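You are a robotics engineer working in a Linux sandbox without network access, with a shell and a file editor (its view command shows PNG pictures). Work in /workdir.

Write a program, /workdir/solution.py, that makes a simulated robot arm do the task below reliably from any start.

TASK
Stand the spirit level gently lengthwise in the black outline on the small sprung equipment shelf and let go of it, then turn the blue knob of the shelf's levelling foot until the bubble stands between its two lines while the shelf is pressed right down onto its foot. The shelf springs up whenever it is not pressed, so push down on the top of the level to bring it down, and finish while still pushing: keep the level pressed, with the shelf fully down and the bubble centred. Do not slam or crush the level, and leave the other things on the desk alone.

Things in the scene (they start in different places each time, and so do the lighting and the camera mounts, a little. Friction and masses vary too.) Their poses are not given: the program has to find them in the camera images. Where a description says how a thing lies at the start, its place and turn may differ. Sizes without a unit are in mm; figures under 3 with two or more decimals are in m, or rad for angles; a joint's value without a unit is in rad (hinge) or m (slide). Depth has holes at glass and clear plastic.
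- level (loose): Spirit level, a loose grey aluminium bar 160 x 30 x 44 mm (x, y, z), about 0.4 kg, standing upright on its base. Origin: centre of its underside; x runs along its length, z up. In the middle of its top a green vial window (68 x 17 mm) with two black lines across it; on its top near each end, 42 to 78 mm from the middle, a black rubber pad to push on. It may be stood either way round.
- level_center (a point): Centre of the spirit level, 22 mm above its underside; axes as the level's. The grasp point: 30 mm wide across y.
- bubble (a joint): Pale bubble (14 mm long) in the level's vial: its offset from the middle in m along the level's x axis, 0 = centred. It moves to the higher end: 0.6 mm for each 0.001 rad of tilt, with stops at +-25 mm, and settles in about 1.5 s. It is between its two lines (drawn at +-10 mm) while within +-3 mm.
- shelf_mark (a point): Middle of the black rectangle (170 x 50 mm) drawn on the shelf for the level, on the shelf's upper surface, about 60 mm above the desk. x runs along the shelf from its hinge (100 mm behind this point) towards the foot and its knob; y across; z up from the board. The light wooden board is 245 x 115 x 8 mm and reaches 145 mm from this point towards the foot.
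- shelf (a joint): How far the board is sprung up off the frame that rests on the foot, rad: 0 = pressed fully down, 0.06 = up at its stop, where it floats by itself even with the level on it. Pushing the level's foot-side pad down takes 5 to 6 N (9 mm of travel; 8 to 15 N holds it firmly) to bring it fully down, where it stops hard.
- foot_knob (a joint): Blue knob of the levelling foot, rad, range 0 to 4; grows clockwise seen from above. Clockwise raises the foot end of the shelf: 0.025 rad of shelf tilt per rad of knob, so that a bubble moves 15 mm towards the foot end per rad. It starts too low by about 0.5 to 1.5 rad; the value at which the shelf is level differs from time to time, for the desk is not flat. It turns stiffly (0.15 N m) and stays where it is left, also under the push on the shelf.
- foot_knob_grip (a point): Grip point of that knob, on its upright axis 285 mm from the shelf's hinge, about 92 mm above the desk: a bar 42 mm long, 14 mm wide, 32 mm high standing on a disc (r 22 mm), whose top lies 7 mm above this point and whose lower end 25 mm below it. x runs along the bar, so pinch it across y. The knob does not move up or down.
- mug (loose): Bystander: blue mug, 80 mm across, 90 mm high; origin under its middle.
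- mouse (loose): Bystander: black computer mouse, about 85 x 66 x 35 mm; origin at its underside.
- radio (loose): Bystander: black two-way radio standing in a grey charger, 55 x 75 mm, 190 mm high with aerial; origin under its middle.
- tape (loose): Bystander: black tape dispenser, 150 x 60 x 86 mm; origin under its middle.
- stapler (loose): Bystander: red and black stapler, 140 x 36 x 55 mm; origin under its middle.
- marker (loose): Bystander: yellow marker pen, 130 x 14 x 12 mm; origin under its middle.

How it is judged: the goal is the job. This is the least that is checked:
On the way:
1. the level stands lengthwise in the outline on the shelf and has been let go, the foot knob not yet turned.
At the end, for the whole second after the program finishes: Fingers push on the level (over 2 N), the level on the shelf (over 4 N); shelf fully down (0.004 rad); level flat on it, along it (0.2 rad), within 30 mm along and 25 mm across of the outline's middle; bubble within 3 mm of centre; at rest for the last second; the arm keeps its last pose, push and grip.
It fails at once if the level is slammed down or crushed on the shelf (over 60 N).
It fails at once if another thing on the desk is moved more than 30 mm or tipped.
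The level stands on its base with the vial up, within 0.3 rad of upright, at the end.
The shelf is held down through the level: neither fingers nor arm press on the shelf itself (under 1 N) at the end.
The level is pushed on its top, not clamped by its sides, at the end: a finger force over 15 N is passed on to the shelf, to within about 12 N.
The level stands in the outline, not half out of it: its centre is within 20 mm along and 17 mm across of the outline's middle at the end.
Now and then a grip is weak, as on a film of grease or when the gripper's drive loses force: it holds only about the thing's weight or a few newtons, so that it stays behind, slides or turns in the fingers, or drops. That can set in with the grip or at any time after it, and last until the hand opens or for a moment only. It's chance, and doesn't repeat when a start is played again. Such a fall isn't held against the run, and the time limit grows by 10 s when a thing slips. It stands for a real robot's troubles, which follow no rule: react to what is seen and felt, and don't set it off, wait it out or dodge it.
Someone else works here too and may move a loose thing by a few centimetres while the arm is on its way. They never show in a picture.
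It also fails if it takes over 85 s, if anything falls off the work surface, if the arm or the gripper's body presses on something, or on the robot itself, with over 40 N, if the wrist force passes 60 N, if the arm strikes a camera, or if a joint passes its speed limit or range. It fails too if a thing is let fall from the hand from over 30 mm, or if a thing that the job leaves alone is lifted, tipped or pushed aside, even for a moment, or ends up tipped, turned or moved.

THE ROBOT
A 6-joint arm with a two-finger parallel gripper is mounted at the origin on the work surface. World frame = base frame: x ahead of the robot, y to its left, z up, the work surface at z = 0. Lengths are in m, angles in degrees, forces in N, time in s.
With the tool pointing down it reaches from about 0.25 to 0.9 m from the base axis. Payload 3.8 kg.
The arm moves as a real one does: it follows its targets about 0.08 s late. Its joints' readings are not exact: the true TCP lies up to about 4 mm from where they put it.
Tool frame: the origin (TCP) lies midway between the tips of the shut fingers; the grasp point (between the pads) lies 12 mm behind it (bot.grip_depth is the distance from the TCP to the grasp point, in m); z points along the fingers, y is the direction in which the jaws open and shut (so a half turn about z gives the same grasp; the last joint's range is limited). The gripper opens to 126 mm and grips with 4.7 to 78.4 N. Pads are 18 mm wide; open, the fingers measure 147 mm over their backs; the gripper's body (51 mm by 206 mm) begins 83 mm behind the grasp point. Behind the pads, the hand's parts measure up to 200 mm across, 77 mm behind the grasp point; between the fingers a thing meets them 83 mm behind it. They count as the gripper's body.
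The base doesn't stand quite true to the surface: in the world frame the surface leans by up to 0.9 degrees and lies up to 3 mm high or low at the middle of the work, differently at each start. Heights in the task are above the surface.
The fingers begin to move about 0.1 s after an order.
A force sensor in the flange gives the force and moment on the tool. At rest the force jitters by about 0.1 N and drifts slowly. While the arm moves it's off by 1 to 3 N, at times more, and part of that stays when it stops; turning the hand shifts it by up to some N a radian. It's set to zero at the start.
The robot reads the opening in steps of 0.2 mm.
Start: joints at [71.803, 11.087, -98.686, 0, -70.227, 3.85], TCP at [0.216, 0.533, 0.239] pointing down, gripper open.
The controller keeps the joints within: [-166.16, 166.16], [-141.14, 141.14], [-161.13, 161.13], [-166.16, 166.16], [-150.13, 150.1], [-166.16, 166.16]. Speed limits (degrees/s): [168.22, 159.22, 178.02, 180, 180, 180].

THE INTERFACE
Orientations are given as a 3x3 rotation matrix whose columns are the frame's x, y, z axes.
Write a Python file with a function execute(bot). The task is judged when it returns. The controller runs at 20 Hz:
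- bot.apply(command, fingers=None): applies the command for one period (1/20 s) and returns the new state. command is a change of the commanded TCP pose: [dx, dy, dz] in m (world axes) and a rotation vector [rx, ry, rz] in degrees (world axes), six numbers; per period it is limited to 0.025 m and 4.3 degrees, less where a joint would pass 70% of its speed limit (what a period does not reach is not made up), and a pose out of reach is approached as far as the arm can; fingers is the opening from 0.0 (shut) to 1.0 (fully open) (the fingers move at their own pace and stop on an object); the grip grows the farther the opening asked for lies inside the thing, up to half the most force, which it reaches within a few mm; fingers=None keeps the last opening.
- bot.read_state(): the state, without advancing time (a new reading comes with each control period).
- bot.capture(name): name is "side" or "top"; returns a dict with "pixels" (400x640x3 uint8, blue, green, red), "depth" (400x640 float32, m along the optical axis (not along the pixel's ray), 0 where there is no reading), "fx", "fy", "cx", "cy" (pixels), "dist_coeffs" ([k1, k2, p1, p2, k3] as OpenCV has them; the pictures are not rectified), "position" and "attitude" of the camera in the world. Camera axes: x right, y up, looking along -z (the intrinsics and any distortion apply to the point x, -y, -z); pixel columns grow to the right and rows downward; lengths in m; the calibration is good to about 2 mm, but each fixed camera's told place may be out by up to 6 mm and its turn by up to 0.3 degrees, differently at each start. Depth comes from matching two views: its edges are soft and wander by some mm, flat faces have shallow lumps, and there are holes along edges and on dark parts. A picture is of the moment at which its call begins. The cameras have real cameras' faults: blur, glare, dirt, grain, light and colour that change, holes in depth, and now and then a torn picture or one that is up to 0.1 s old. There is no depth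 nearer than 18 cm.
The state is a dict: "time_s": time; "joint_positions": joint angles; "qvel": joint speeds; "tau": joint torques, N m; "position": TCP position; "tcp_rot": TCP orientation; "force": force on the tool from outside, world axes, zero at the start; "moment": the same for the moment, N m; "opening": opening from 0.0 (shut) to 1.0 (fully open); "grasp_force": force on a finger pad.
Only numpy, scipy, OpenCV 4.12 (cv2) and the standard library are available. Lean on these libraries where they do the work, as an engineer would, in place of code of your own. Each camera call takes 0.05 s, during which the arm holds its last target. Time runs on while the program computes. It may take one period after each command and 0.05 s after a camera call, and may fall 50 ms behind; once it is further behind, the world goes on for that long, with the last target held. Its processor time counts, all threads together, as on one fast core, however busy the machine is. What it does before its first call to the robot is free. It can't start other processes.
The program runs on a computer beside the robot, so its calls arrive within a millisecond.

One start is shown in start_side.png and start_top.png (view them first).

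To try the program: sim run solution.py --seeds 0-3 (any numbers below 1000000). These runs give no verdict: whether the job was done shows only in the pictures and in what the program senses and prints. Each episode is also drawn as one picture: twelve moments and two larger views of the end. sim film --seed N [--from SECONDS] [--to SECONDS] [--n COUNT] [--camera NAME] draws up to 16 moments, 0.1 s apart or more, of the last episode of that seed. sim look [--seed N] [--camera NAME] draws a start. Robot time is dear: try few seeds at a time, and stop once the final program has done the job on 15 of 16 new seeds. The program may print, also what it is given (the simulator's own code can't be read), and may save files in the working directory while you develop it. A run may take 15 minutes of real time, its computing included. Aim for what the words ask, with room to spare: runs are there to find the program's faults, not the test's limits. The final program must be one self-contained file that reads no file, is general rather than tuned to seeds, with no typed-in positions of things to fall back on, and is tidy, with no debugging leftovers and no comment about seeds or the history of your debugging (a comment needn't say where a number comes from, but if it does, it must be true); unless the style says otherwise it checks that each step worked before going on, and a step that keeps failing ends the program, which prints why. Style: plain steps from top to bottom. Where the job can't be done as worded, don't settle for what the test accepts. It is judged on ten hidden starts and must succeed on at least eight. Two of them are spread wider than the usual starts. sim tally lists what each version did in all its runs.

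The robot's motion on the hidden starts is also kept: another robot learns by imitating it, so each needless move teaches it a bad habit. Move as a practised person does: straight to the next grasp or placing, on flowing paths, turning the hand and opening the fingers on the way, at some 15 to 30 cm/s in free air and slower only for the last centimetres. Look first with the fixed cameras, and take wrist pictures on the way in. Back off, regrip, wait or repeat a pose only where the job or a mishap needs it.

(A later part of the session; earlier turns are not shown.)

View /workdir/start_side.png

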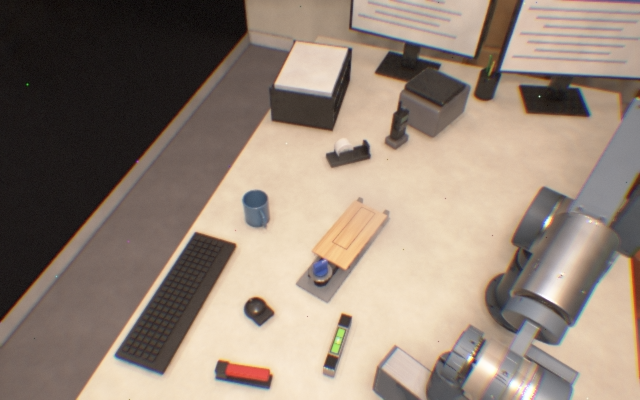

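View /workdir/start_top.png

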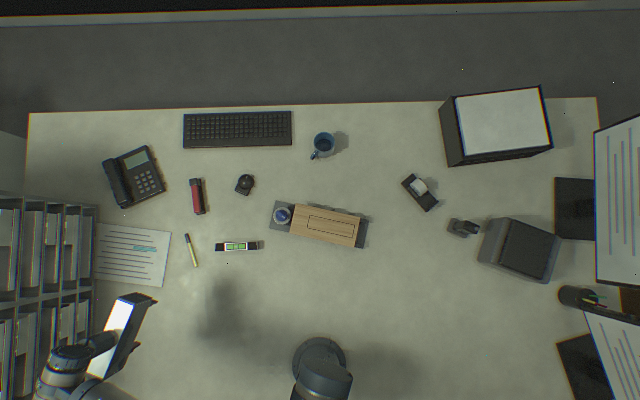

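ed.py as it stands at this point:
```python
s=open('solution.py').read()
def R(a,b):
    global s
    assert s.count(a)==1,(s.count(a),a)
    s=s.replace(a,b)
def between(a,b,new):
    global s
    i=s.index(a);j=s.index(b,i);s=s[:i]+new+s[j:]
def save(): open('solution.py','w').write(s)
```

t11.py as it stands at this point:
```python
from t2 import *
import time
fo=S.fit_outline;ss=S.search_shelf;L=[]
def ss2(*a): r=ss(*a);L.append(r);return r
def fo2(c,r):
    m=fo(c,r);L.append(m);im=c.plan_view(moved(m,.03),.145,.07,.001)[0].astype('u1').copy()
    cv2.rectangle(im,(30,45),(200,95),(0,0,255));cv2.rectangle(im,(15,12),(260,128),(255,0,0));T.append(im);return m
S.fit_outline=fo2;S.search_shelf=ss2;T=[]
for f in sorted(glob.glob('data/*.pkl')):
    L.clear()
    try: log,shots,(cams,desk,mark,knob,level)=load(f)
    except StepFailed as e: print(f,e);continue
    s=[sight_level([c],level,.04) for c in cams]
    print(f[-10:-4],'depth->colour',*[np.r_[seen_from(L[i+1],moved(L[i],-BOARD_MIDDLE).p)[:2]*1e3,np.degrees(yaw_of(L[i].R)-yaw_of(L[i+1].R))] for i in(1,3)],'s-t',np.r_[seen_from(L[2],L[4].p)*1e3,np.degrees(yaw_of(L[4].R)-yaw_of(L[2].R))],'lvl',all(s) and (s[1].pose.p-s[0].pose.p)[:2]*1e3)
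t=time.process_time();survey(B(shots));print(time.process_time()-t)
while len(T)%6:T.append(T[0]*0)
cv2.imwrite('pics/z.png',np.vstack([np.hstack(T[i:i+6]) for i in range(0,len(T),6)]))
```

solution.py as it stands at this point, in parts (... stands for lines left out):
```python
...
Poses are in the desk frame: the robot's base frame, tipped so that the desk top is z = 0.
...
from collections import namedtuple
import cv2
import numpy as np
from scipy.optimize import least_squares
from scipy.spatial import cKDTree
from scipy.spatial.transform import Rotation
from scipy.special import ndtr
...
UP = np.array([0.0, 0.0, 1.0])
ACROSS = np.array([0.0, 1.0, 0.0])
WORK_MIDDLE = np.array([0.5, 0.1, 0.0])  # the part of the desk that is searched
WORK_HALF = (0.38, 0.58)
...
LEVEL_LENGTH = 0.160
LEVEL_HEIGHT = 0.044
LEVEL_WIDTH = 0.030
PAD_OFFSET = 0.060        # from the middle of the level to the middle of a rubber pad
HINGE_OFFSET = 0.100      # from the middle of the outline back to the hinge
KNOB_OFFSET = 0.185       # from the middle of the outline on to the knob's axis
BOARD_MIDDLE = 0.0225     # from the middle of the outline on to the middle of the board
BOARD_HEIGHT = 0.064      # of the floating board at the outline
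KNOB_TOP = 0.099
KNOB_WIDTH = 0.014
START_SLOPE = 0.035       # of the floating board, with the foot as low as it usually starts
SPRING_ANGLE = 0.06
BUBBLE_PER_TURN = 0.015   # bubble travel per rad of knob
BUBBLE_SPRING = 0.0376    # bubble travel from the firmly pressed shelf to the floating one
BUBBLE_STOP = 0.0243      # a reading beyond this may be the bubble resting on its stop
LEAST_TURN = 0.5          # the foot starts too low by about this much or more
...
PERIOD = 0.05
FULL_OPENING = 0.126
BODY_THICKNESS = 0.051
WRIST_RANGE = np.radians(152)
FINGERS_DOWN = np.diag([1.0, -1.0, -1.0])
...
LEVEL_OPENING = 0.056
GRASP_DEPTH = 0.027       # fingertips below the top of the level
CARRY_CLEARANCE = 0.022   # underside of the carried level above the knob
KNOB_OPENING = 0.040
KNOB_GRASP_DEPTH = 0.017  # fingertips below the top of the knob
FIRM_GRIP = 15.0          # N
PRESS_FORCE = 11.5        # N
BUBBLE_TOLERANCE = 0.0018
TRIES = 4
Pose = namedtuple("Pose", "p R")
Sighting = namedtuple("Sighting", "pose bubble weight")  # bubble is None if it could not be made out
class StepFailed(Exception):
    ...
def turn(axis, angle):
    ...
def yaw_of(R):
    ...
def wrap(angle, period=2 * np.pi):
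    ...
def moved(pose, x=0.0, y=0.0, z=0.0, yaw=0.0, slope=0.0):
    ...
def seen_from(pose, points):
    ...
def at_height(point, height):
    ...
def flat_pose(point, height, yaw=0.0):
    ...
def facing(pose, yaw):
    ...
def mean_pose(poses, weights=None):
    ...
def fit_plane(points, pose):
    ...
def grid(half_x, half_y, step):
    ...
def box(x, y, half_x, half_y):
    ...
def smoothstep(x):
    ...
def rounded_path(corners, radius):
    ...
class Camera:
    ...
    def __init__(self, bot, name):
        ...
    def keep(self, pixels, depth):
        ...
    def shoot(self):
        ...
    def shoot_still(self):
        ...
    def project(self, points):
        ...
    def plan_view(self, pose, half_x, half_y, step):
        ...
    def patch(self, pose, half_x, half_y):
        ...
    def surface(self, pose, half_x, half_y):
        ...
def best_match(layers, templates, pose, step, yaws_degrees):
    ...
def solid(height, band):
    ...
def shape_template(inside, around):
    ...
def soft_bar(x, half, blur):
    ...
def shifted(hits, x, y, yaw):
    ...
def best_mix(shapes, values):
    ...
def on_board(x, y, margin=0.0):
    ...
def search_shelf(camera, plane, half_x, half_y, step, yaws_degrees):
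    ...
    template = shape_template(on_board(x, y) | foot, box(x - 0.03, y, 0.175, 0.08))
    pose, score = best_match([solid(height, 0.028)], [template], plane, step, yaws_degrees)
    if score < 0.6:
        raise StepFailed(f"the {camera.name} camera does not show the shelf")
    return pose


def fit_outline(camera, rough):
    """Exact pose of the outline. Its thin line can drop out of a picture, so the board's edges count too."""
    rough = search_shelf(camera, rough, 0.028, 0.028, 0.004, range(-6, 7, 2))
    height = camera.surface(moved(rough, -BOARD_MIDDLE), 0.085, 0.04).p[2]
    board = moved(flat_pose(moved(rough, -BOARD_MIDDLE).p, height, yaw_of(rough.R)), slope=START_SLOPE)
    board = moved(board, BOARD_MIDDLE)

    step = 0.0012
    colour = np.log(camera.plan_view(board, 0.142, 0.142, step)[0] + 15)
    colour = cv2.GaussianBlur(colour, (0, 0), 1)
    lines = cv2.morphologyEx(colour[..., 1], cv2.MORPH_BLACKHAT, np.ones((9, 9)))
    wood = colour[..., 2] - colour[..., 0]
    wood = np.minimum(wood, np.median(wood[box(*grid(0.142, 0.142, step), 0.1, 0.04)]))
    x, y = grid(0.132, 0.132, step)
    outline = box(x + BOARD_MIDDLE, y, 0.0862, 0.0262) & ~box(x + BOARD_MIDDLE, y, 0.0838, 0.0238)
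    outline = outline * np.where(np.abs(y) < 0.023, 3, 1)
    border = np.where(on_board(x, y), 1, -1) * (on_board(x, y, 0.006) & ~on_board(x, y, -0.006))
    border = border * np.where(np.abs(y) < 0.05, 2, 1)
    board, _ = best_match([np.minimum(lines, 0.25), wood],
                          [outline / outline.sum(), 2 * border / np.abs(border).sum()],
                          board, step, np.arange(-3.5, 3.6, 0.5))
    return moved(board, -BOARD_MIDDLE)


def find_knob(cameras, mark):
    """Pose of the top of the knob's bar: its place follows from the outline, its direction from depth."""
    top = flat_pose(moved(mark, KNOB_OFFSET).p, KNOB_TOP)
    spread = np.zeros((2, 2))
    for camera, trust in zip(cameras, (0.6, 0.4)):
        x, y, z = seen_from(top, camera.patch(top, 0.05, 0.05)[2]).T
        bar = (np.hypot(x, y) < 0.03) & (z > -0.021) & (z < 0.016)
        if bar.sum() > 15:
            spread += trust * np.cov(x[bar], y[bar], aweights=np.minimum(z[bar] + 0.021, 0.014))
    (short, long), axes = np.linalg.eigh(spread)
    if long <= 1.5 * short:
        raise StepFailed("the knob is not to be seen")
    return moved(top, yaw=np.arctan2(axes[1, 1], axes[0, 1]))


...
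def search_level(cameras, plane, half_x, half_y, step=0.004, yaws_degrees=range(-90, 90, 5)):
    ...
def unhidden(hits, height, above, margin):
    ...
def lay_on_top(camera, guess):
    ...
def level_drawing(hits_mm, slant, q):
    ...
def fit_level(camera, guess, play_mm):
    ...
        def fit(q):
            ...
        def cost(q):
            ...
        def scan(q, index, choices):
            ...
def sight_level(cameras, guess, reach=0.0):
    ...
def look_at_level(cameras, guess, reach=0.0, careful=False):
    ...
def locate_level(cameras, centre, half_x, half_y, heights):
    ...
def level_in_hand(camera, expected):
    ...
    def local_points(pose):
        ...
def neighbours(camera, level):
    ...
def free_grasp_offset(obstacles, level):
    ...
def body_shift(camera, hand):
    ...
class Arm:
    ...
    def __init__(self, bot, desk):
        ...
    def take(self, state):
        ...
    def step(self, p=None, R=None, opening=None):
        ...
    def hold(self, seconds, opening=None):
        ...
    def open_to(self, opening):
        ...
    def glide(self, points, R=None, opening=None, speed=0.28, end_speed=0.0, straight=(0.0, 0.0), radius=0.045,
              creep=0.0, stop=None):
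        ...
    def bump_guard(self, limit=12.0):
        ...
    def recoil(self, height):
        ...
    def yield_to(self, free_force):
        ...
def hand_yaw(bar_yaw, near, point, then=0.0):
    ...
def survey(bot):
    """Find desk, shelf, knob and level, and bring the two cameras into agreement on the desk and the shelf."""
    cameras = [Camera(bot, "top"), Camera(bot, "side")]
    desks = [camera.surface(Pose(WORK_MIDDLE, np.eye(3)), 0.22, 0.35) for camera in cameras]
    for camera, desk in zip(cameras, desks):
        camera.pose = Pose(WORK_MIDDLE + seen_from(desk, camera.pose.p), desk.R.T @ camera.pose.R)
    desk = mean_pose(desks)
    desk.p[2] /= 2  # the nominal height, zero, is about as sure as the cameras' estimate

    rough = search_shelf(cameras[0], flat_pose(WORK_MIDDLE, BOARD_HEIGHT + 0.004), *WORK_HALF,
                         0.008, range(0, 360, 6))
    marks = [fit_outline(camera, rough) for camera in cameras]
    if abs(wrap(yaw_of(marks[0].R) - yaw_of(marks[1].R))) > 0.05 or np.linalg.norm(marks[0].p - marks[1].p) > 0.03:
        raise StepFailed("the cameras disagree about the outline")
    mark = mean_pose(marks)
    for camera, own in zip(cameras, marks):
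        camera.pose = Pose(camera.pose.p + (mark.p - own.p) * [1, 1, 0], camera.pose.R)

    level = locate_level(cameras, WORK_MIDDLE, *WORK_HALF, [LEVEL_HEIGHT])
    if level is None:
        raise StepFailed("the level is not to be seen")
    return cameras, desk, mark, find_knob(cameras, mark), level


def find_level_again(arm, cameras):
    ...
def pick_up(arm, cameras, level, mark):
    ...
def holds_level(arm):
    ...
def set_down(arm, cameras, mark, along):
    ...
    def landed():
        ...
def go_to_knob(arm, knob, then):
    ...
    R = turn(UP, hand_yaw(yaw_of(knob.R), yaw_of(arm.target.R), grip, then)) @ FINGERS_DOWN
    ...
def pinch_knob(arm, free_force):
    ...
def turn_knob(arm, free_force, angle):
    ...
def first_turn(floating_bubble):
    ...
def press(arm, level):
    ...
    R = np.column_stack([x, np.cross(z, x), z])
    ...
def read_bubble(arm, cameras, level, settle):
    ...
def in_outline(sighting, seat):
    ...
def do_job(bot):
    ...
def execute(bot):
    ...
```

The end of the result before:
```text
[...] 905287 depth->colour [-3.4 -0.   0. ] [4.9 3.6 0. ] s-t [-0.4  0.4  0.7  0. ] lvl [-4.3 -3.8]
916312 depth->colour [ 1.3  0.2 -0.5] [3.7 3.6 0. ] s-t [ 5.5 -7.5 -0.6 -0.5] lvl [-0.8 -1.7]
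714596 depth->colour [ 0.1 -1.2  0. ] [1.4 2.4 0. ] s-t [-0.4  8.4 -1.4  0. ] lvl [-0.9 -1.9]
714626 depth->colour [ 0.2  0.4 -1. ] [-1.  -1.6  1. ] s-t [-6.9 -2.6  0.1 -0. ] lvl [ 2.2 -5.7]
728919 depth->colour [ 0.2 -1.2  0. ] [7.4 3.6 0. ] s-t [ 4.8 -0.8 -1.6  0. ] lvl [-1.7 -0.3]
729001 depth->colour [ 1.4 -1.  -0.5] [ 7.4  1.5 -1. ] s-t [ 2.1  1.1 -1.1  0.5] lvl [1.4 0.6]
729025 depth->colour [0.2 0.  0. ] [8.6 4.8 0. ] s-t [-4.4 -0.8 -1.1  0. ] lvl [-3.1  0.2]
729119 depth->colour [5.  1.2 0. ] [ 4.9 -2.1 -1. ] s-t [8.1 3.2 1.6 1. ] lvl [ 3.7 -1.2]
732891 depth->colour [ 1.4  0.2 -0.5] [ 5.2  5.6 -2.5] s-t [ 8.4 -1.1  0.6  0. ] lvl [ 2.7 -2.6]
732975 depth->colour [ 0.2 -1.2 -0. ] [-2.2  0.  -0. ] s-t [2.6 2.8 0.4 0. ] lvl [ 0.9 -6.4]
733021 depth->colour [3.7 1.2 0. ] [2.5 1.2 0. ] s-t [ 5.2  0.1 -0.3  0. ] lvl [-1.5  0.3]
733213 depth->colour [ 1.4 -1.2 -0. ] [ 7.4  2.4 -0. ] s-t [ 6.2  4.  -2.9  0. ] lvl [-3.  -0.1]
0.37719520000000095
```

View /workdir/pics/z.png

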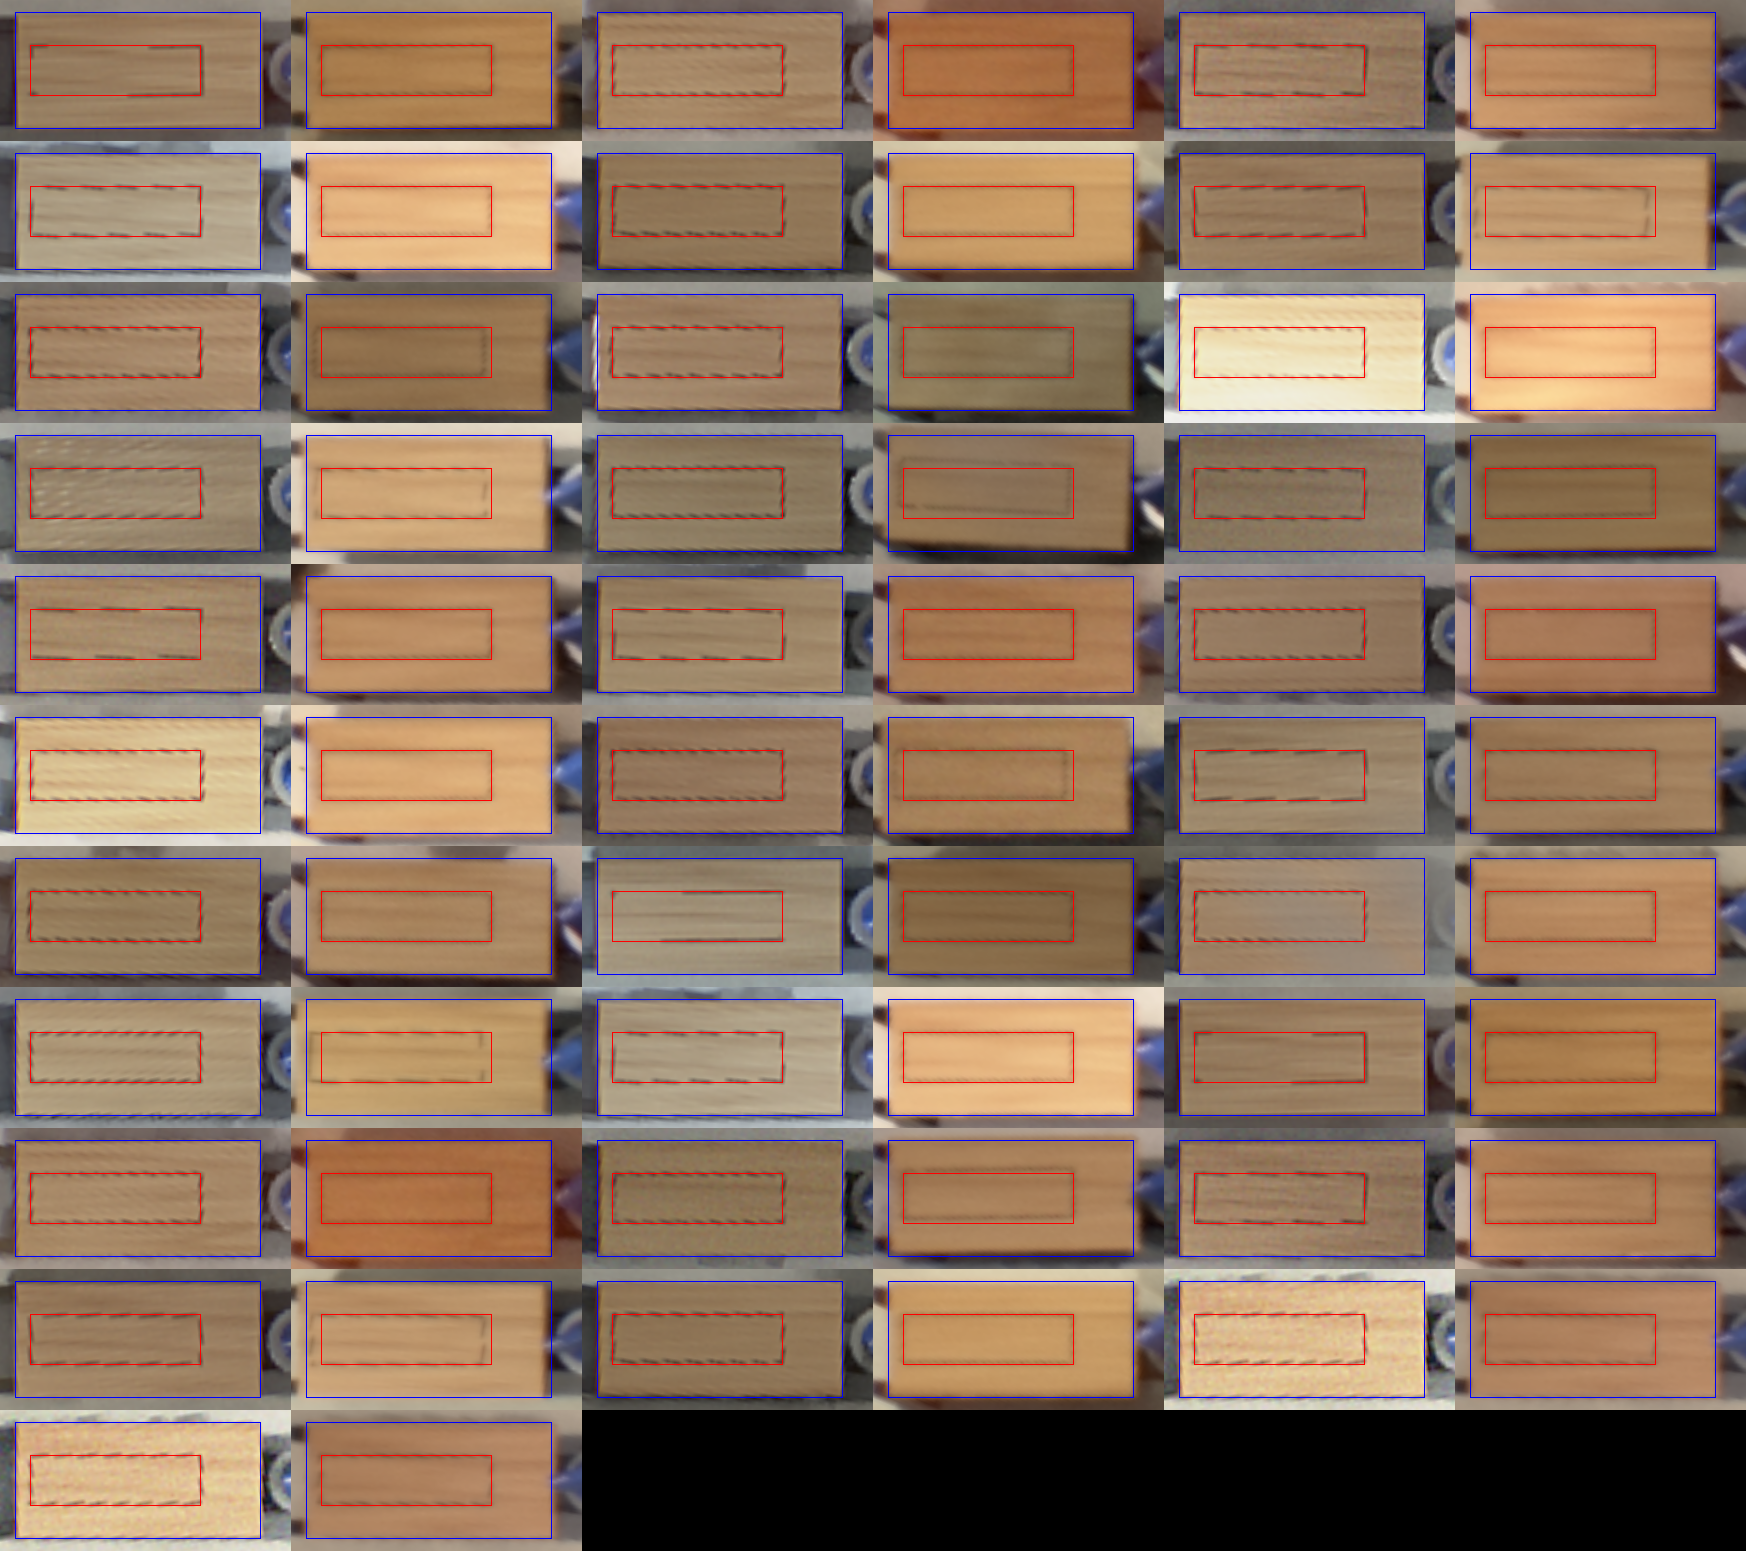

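```bash
cd /workdir; cat > e7.py <<'E'
from ed import *
between("def fit_outline","def find_knob",'''def fit_outline(camera, rough, overhead):
    """Exact pose of the outline. From overhead its thin line can fall between the pixels, so there the
    board's edges count too; seen at a slant, the board's side faces blur those edges."""
    rough = search_shelf(camera, rough, 0.028, 0.028, 0.004, range(-6, 7, 2) if overhead else [0])
    rough = moved(rough, -BOARD_MIDDLE)
    eye = camera.pose.p - rough.p
    smear = 0.007 * eye / eye[2]  # soft depth edges pull the board towards the camera
    height = camera.surface(rough, 0.085, 0.04).p[2]
    board = moved(moved(flat_pose(rough.p - smear, height, yaw_of(rough.R)), slope=START_SLOPE), BOARD_MIDDLE)

    step, half = 0.0012, 0.142
    colour = cv2.GaussianBlur(np.log(camera.plan_view(board, half, half, step)[0] + 15), (0, 0), 1)
    lines = np.minimum(cv2.morphologyEx(colour[..., 1], cv2.MORPH_BLACKHAT, np.ones((9, 9))), 0.25)
    wood = colour[..., 2] - colour[..., 0]
    wood = np.minimum(wood, np.median(wood[box(*grid(half, half, step), 0.1, 0.04)]))
    x, y = grid(half - 0.01, half - 0.01, step)
    outline = box(x + BOARD_MIDDLE, y, 0.0862, 0.0262) & ~box(x + BOARD_MIDDLE, y, 0.0838, 0.0238)
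    outline = outline * np.where(np.abs(y) < 0.023, 3, 1)  # the short ends alone fix the lengthwise place
    border = np.where(on_board(x, y), 1, -1) * (on_board(x, y, 0.006) & ~on_board(x, y, -0.006))
    border = border * np.where(np.abs(y) < 0.05, 2, 1)
    templates = [outline / outline.sum(), (1.5 if overhead else 0.1) * border / np.abs(border).sum()]
    board, _ = best_match([lines, wood], templates, board, step, np.arange(-7, 8) * (0.5 if overhead else 0.2))
    return moved(board, -BOARD_MIDDLE)


''')
between("    marks = [fit_outline","        raise StepFailed(\"the cameras disagree",'''    marks = [fit_outline(cameras[0], rough, overhead=True)]
    marks.append(fit_outline(cameras[1], flat_pose(rough.p, rough.p[2], yaw_of(marks[0].R)), overhead=False))
    if np.linalg.norm(marks[0].p - marks[1].p) > 0.03:
''')
save()
E
python3 e7.py; sed -i 's/def fo2(c,r):/def fo2(c,r,overhead):/; s/m=fo(c,r)/m=fo(c,r,overhead)/' t11.py; python3 t11.py
```

View /workdir/pics/z.png

```text
441194 depth->colour [ 0.6 -2.6  1.5] [7.2 2.2 0. ] s-t [ 1.6 -0.1 -0.7  0. ] lvl [0.3 1. ]
444349 depth->colour [-1.6 -0.3  0. ] [8.3 4.9 0. ] s-t [-5.8 -1.3 -0.9  0. ] lvl [-3.2  1.7]
444372 depth->colour [ 0.7  0.1 -1. ] [6.  1.9 0.6] s-t [ 6.7 -1.9  0.4 -0.6] lvl [ 2.1 -1.1]
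444619 depth->colour [ 0.5 -1.2  0. ] [9.2 5.  0. ] s-t [ 3.3 -2.2 -1.9  0. ] lvl [-2.7  1.2]
455305 depth->colour [-0.4  1.2  0. ] [3.5 1.5 0. ] s-t [ 4.1 -0.3 -0.3  0. ] lvl [-1.8  1.3]
465353 depth->colour [ 0.5 -0.9 -0. ] [6.8 0.3 0. ] s-t [-6.3  2.9  0.2  0. ] lvl [-0.3  2.3]
711438 depth->colour [-3.   0.7  0. ] [4.4 2.4 0. ] s-t [4.6 2.4 0.4 0. ] lvl [-1.9  0.7]
716810 depth->colour [-3.4  1.  -0.5] [2.7 4.9 0. ] s-t [-2.  -3.9 -0.2  0. ] lvl [-3.2 -0.4]
718908 depth->colour [ 0.7 -0.9  1.5] [4.3 0.4 0. ] s-t [  4.4 -12.6   1.1   0. ] lvl [-1.  -0.2]
728691 depth->colour [ 3.6 -1.   1.5] [7.7 0.7 0. ] s-t [-4.3 -5.1 -0.4  0. ] lvl [ 0.5 -0.8]
732463 depth->colour [-1.9  0.6  1. ] [5.3 3.9 0.6] s-t [ 0.8  5.1  1.7 -0.6] lvl [ 1.6 -2.3]
764448 depth->colour [ 2.7 -2.5  1. ] [7.8 0.5 0. ] s-t [-9.1 13.4 -1.1  0. ] lvl [1.  0.7]
875141 depth->colour [ 4.7  0.2 -1.5] [6.5 2.1 0. ] s-t [  2.2 -10.3   0.7   0. ] lvl [-0.9 -1.4]
884811 depth->colour [2. 1. 0.] [8.4 4.7 0. ] s-t [-6.2 -7.7  0.   0. ] lvl [-1.1  0.1]
886269 depth->colour [ 0.8 -2.9  0. ] [9.4 4.8 0.8] s-t [-0.7  0.4 -2.5 -0.8] lvl [-1.2  1.4]
888615 depth->colour [ 2.5  0.8 -1. ] [5.3 2.2 0. ] s-t [ 5.2  2.1 -1.5  0. ] lvl [-1.5 -2.4]
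902673 depth->colour [ 3.1 -0.4  0. ] [4.4 5.3 0. ] s-t [-13.3   6.3  -0.6   0. ] lvl [-1.7  2.2]
903909 depth->colour [3.3 0.8 0. ] [ 9.8 -0.1  0. ] s-t [ 1.6  0.7 -0.5  0. ] lvl [-2.6  0.5]
905287 depth->colour [-2.3  0.1 -0.5] [6.1 3.  0. ] s-t [-0.3  0.8  0.8  0. ] lvl [-3.8 -4. ]
916312 depth->colour [ 0.6  0.6 -0.5] [4.5 3.6 0. ] s-t [ 4.1 -7.2 -0.4  0. ] lvl [-0.6 -0.2]
714596 depth->colour [ 0.1 -0.6  0. ] [5.1 2.6 0. ] s-t [-0.7  8.5 -1.2  0. ] lvl [-0.7 -1.6]
714626 depth->colour [ 0.7  0.3 -1. ] [ 9.6 -0.6  0. ] s-t [-16.9  -3.5   0.2   0. ] lvl [-1.  4.]
728919 depth->colour [ 0.5 -1.2  0. ] [9.2 5.  0. ] s-t [ 3.3 -2.2 -1.4  0. ] lvl [-2.9  1.3]
729001 depth->colour [ 0.5 -2.1  0. ] [8.4 2.2 0. ] s-t [ 0.3 -0.1 -0.9  0. ] lvl [0.1 2.4]
729025 depth->colour [ 0.8 -0.4  0. ] [9.5 4.9 0. ] s-t [-4.6 -1.3 -0.9  0. ] lvl [-3.5  0.5]
729119 depth->colour [4.9 1.6 0. ] [5.  3.4 0. ] s-t [ 7.9 -1.7  1.8  0. ] lvl [-1.4  0.1]
732891 depth->colour [ 0.7 -0.1 -0.5] [6.  2.1 0. ] s-t [ 6.8 -2.3  0.7  0. ] lvl [ 1.7 -1. ]
732975 depth->colour [ 0.5 -0.9 -0. ] [6.8 0.3 0. ] s-t [-6.3  2.9  0.6  0. ] lvl [-0.3  2.3]
733021 depth->colour [4.3 1.2 0. ] [3.5 1.5 0. ] s-t [ 4.9 -0.5 -0.1  0. ] lvl [-2.1  0.7]
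733213 depth->colour [ 0.8 -0.3 -0. ] [8.6 3.2 0. ] s-t [ 4.2  4.5 -2.7  0. ] lvl [-2.7  2.2]
0.4229098899999997
```

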